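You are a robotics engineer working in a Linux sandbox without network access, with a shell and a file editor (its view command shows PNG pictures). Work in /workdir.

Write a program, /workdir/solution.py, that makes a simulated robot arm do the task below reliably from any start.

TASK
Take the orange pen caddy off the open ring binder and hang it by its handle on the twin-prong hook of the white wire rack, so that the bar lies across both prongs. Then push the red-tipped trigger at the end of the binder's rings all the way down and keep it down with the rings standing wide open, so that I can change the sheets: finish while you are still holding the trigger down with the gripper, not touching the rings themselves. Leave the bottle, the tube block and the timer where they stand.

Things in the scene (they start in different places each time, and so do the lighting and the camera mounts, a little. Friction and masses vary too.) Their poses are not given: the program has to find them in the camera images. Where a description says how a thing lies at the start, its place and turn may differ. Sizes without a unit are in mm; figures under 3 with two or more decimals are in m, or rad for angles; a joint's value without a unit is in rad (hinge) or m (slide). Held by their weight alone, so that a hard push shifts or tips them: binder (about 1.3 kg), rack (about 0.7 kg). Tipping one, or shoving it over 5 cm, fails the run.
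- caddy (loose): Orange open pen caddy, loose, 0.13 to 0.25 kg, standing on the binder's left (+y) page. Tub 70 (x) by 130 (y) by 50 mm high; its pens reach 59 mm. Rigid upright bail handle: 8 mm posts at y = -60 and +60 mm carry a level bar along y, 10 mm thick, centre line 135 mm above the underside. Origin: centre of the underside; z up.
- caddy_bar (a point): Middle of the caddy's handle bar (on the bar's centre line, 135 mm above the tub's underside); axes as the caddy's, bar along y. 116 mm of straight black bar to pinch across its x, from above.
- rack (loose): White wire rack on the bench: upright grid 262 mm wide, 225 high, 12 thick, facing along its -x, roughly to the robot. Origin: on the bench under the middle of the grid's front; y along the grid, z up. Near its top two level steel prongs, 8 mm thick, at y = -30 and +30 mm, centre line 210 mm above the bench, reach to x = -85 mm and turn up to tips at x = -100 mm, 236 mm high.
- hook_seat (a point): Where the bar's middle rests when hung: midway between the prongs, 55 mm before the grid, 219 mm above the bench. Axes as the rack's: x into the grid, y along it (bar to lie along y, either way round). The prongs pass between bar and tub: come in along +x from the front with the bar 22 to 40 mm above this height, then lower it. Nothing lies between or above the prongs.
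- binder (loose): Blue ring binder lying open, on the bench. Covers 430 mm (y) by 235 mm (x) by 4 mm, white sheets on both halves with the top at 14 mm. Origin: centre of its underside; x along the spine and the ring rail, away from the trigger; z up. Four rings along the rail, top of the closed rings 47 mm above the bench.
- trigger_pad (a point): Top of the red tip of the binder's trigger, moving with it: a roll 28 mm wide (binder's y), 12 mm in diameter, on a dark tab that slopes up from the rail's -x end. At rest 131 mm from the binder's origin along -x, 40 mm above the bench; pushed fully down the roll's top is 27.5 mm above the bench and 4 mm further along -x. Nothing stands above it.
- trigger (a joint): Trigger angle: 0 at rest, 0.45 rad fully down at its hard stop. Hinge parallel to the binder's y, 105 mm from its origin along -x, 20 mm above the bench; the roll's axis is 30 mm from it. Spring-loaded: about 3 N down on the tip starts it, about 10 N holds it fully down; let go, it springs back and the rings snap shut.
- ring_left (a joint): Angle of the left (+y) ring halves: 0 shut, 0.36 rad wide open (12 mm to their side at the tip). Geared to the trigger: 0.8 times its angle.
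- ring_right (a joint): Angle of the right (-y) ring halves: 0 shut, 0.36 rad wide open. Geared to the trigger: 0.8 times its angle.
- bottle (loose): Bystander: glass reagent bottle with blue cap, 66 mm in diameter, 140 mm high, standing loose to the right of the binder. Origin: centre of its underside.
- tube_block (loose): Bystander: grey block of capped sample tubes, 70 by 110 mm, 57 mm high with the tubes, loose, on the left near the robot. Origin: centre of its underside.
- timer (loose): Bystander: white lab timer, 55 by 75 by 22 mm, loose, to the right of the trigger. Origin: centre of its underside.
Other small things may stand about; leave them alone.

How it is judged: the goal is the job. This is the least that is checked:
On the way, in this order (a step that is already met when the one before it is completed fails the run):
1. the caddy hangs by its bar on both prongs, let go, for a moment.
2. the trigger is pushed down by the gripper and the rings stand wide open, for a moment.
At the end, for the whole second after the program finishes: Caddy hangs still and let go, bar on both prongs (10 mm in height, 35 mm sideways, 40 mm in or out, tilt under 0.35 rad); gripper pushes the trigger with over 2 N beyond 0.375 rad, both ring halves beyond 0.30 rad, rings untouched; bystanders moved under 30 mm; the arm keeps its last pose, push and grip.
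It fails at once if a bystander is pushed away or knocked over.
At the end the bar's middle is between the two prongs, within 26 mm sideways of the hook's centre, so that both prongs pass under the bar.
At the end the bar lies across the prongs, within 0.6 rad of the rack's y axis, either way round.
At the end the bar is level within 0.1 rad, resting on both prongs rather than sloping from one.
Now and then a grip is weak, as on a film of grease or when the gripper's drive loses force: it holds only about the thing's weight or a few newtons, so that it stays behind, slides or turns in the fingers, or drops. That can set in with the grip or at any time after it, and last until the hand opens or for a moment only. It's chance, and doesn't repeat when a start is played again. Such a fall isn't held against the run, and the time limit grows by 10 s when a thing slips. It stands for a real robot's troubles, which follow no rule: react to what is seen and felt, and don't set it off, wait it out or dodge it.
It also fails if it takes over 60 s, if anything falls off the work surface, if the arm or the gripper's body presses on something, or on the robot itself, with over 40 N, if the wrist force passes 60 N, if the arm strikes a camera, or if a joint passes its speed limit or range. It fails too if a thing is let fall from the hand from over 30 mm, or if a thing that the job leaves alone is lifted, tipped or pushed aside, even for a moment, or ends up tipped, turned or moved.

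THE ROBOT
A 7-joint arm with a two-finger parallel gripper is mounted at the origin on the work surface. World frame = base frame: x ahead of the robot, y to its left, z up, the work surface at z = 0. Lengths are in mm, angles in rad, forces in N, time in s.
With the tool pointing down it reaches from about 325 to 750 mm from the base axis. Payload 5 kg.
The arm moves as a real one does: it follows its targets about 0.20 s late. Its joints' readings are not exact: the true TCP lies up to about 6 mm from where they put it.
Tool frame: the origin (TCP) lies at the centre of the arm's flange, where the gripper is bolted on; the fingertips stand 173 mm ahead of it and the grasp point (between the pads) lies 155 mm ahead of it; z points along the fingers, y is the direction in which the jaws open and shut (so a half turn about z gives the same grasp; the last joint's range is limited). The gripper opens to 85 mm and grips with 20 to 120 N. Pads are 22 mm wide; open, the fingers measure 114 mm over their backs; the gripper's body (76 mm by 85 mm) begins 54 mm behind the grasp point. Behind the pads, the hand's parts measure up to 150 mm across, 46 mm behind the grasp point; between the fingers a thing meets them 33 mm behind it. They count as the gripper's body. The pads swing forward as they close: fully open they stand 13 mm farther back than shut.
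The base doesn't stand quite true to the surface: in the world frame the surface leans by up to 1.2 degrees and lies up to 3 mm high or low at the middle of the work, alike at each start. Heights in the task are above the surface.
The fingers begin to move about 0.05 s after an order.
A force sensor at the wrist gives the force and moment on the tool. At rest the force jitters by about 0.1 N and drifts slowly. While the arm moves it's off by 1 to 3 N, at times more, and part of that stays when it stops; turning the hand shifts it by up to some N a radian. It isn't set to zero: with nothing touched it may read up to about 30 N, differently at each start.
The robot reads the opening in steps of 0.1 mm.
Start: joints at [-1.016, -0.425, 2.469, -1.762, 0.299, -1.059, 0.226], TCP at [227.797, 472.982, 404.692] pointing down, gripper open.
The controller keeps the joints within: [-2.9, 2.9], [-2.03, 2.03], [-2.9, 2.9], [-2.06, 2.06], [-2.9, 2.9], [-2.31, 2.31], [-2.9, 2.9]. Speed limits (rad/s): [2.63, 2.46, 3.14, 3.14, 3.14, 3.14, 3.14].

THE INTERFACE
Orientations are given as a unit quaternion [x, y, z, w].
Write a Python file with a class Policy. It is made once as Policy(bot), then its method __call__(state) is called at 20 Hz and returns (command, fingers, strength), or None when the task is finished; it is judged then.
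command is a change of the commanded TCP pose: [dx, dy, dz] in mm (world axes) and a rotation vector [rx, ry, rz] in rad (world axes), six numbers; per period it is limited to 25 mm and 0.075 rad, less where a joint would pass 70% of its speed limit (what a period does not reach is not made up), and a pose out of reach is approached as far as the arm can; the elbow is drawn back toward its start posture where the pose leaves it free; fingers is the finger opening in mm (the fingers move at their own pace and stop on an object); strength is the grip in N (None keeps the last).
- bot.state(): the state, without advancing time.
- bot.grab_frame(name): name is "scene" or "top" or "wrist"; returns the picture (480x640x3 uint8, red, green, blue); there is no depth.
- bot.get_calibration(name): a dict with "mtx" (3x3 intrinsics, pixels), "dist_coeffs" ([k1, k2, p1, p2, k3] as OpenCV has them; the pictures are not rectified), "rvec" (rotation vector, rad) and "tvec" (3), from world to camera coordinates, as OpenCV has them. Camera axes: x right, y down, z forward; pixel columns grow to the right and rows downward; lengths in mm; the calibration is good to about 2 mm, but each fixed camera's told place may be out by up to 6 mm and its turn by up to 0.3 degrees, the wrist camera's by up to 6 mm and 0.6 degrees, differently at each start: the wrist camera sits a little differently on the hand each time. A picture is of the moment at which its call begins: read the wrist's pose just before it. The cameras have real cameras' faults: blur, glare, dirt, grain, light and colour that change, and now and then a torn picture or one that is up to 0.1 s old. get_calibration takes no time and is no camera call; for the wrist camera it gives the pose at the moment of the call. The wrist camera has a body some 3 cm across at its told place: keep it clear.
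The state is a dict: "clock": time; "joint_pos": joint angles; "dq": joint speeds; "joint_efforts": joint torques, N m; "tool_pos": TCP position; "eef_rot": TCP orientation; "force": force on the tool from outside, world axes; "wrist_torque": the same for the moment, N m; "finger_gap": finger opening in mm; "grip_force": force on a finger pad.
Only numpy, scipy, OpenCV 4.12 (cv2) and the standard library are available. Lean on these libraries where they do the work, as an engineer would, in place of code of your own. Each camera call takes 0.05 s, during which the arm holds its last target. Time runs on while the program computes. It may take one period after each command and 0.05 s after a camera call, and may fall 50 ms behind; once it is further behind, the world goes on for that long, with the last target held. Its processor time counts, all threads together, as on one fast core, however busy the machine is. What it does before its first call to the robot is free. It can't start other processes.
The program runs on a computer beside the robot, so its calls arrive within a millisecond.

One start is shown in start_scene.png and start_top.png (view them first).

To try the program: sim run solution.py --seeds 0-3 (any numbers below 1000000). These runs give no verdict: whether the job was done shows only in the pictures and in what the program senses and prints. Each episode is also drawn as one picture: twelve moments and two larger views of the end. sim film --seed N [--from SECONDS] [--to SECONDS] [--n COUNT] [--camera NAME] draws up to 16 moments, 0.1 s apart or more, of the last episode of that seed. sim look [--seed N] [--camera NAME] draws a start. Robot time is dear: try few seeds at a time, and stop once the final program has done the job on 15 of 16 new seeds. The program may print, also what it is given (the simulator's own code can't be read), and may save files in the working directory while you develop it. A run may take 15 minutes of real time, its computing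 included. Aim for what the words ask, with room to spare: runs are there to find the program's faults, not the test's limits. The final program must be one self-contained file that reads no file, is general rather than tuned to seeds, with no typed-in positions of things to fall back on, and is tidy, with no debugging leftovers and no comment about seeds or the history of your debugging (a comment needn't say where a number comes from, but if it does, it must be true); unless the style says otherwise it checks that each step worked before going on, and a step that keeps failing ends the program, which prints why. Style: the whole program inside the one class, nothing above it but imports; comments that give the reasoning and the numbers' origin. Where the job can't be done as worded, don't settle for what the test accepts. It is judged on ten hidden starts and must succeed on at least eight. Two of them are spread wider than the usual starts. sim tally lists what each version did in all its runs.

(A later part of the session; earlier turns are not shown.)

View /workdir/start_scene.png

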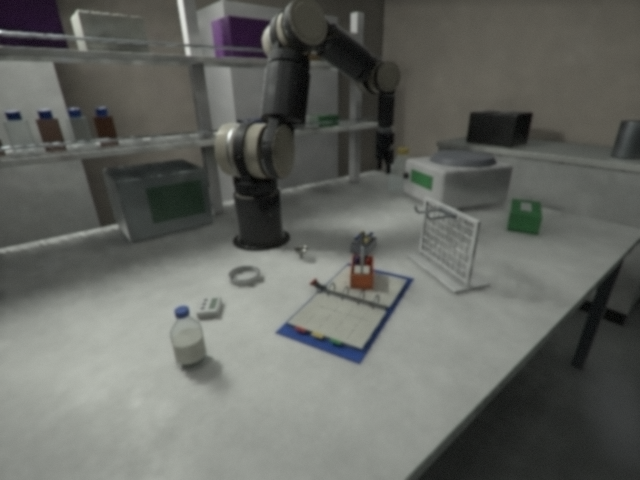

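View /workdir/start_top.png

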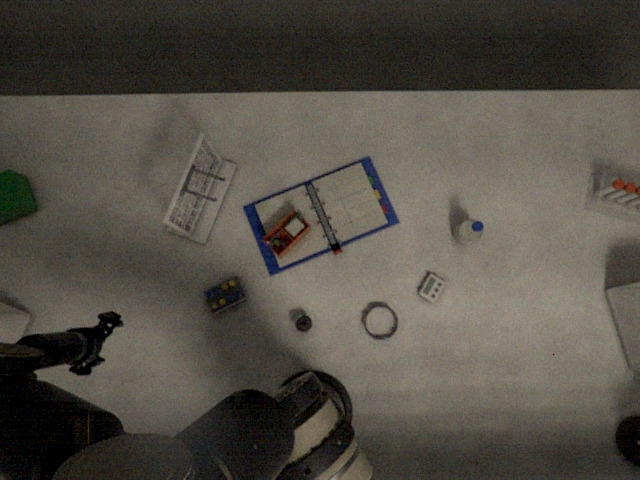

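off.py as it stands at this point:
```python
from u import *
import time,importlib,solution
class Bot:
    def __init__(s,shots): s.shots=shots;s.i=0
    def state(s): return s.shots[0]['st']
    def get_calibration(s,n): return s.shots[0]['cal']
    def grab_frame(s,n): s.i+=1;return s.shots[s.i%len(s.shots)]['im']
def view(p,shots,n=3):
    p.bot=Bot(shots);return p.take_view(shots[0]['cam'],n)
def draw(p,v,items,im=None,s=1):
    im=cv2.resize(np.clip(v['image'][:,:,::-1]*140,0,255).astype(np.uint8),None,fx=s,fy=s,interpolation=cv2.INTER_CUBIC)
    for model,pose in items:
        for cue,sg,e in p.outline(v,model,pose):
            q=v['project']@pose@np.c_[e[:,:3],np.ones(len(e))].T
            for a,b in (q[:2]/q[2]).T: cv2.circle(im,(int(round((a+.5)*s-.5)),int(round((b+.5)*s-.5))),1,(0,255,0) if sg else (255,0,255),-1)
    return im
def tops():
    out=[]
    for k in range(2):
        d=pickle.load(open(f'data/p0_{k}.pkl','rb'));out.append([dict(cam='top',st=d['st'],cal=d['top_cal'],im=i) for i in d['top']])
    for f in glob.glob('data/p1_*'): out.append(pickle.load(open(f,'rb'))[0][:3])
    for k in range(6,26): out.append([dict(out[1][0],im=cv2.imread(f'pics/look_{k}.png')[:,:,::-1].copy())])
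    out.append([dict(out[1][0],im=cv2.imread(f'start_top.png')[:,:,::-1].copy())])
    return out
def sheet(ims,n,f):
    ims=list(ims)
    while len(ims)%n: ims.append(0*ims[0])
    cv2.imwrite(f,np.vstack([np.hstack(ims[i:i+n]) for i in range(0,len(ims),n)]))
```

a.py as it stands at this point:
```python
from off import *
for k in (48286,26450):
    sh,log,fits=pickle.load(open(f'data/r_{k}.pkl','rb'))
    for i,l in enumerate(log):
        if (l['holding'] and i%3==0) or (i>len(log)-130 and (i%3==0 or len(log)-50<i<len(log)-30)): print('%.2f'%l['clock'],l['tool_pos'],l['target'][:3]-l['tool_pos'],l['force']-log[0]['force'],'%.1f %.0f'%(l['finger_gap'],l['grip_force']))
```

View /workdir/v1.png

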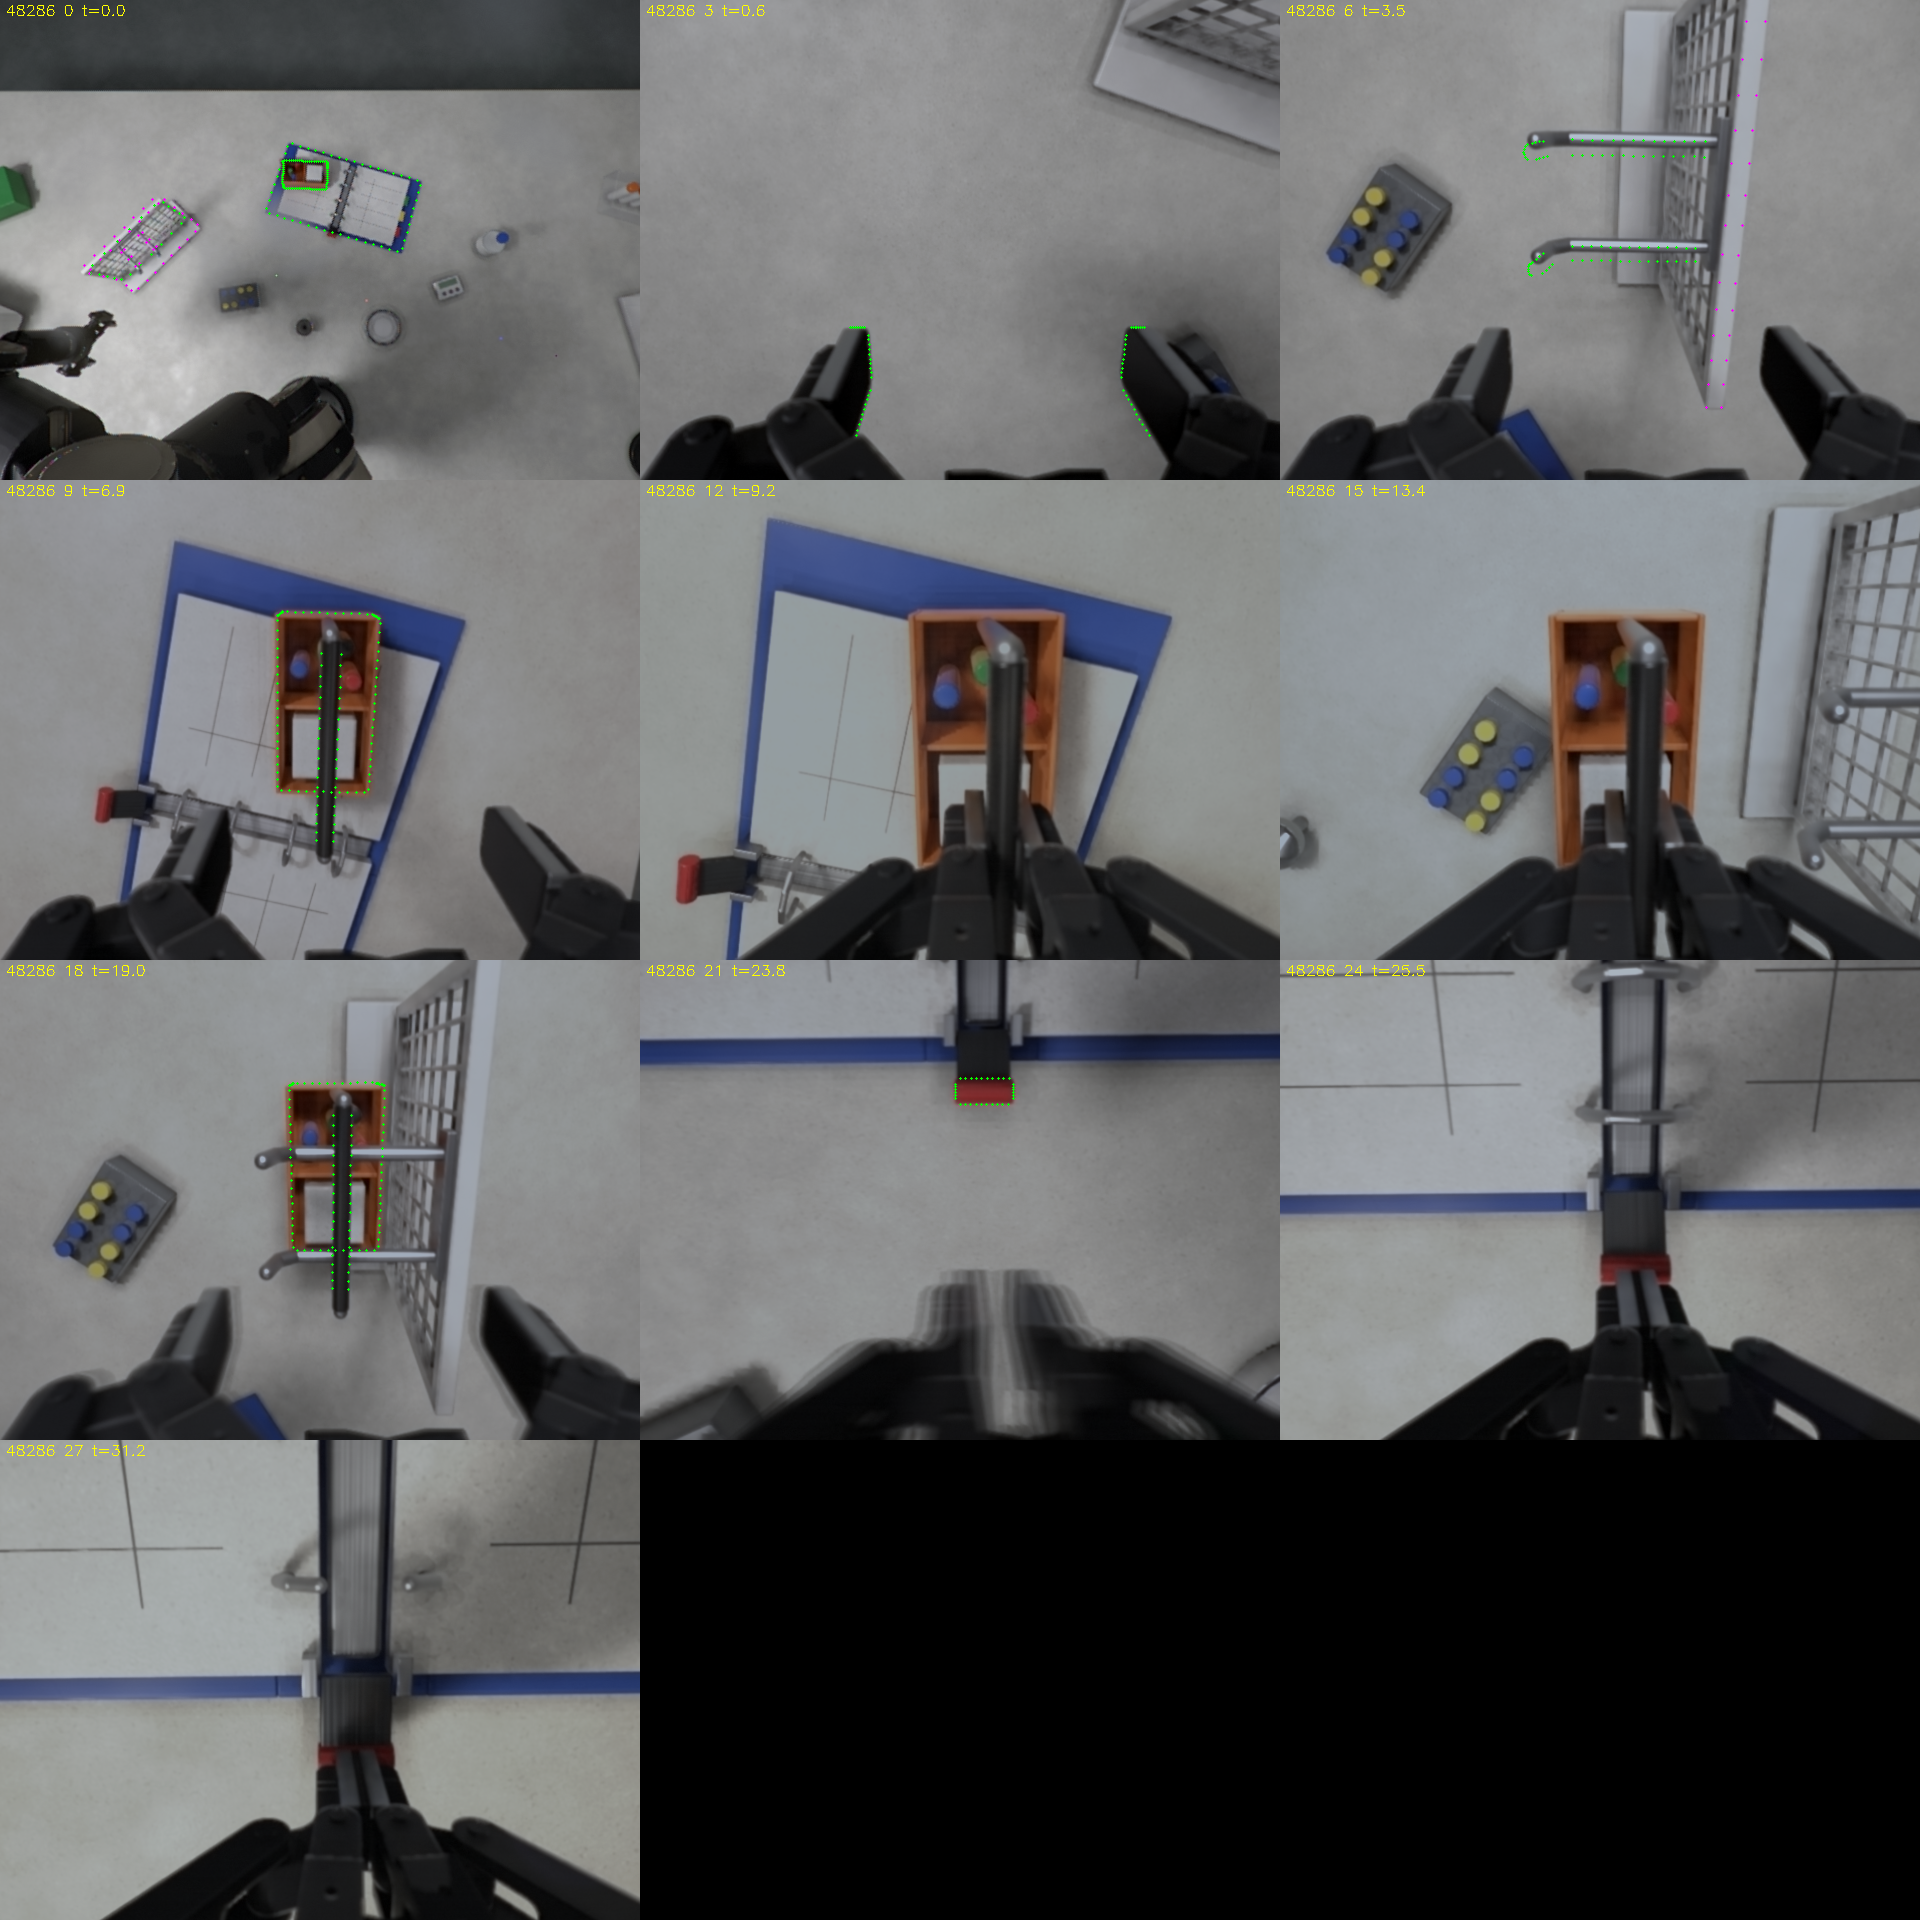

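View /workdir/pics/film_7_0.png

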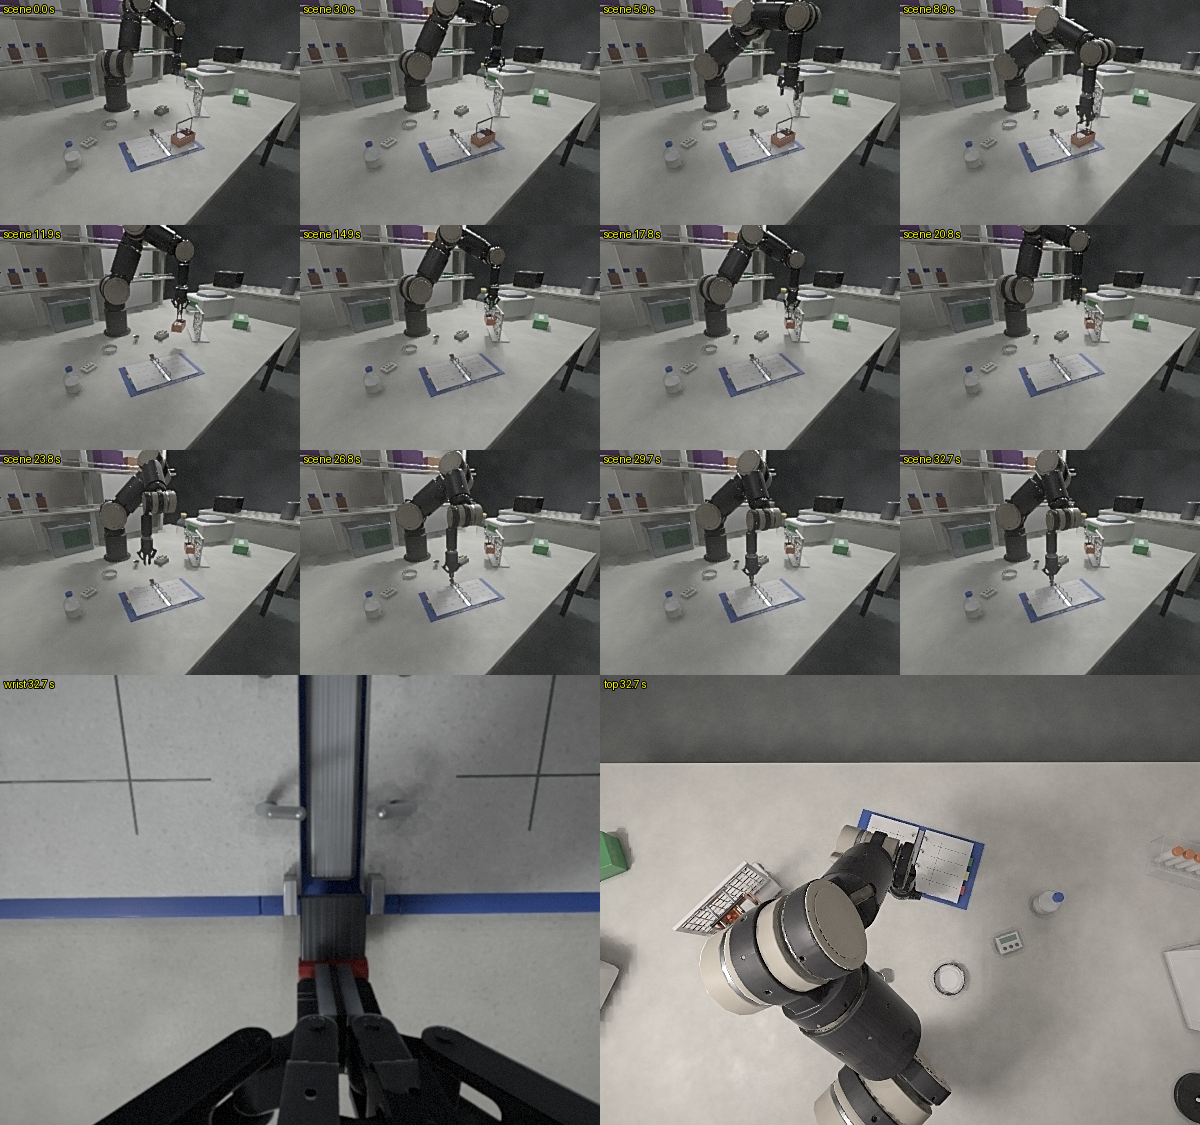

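```bash
cd /workdir; cat > a.py <<'E'
from off import *
class P(solution.Policy):
    mode=0
    def cue_map(s,view,cue,blur):
        if (cue,blur) not in view['maps']:
            r, g, b = cv2.split(cv2.GaussianBlur(view["image"], (0, 0), 0.7));grey=(r+g+b)/3
            val=None
            if cue=='warm' and s.mode==1: val=np.clip(r-np.maximum(g,b),0,.25)
            if cue=='warm' and s.mode==2: val=np.clip((r-np.maximum(g,b))/(grey+.3),0,.2)
            if cue=='warm' and s.mode==3: val=np.clip((r-b)/(grey+.3),-.1,.3)
            if cue=='odd':
                bg=cv2.medianBlur(np.uint8(np.clip(grey*100,0,255)),45)/np.float32(100)
                val=cv2.morphologyEx(np.minimum(np.abs(grey-bg)/(bg+.1),.3),cv2.MORPH_CLOSE,np.ones((5,5)))
            if val is not None: view['maps'][cue,blur]=cv2.GaussianBlur(val,(0,0),blur)
        return solution.Policy.cue_map(view,cue,blur)
    def hook_model(s,eye):
        a,b=super().hook_model(eye);return [('odd',True,a[2]),b]
    def caddy2(s,eye):
        ends=[s.edge(eye,(-3.5,y,135+2*k),(3.5,y,135+2*k),8,np.array([0,0,135.])) for y,k in((-58,0),(58,0))]
        return s.caddy_model(eye)+[('dark',True,np.vstack(ends))]
p=P(None);ims=[];ims2=[]
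cad=[];hk=[]
for k in (48286,26450):
    sh,log,fits=pickle.load(open(f'data/r_{k}.pkl','rb'))
    cad+=[(sh[9:12],sh[9]['mount'],fits[5][2]),(sh[12:15],sh[9]['mount'],fits[5][2]),(sh[18:21],sh[9]['mount'],fits[6][2])];hk.append((sh[6:9],sh[9]['mount'],fits[1][2]))
    p.mount_error=sh[9]['mount']
    ims2.append(draw(p,view(p,sh[24:27]),[(p.roll_model,fits[7][2]@p.pose((0,0,2.5)))],s=2)[400:800,500:900])
    ims2.append(draw(p,view(p,sh[27:30]),[(p.roll_model,fits[7][2]@p.pose((-4,0,-10)))],s=2)[400:800,500:900])
for f,m,c,r in [('60387',[5,-.9,-.5],p.pose((702,8,8),-.7),p.pose((555,402,0),.88)),('35585',[0,-.35,2.4],p.pose((627,-62,8),-.64),None),('36511',[-.7,-.3,-4.6],None,p.pose((533,483,0),1.0))]:
    sh=pickle.load(open(f'data/p1_{f}.pkl','rb'))[0]
    if c is not None: cad+=[([sh[i]],np.array(m),c) for i in (9,10)]
    if r is not None: hk+=[([sh[i]],np.array(m),r) for i in (5,6)]
for sh,p.mount_error,c in cad:
    out=[]
    for model in (p.caddy_model,p.caddy2):
      for p.mode in range(4):
        v=view(p,sh);q,s=p.find(v,model,[c],p.lattice(6,3),'x y z yaw',(3,1.5,1));out.append(q[2,3])
    print(np.array(out))
for sh,p.mount_error,r in hk:
    v=view(p,sh);q,s=p.find(v,p.hook_model,[r@p.pose(yaw=y) for y in np.arange(-.2,.21,.05)],p.lattice(36,3),'x y z yaw',(3,1.5,1));print(q[:3,3],s)
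    ims.append(draw(p,v,[(p.hook_model,q)]))
ims.append(cv2.cvtColor(np.uint8(view(p,hk[0][0]) and p.cue_map(view(p,hk[0][0]),'odd',1)*800),cv2.COLOR_GRAY2BGR))
sheet(ims,3,'v.png');sheet(ims2,4,'v1.png')
E
python3 a.py
```

View /workdir/v.png

View /workdir/v1.png

```text
[ 6.84 16.23 18.32 18.22 15.65 16.23 17.46 17.37]
[ 7.87 14.11 14.77 15.66  7.21 13.69 14.22 14.87]
[63.15 84.03 85.49 66.5  64.63 84.24 84.62 90.2 ]
[ 9.06 16.78 19.37 19.25 13.42 15.44 16.33 16.41]
[12.1  14.43 18.34 18.76 12.12 13.71 14.06 14.87]
[77.32 85.51 85.92 86.25 83.42 85.43 85.87 90.47]
[ 9.2  15.   17.02 18.38 15.45 17.92 18.69 19.21]
[ 8.51 13.9  13.46 14.39 17.07 18.88 19.25 19.47]
[ 8.36 21.31 22.71 19.27 14.27 18.18 18.74 18.74]
[13.32 19.92 20.53 19.78 17.47 23.24 23.27 19.45]
[478.86 454.11  -3.25] 0.8813559322033898
[508.96 419.99  -1.78] 0.8728813559322034
[554.72 406.24   1.14] 0.8983050847457628
[550.18 407.31   3.13] 0.8983050847457628
[534.11 479.29  -1.96] 0.9661016949152542
[531.87 477.77  -1.1 ] 0.9067796610169492
```

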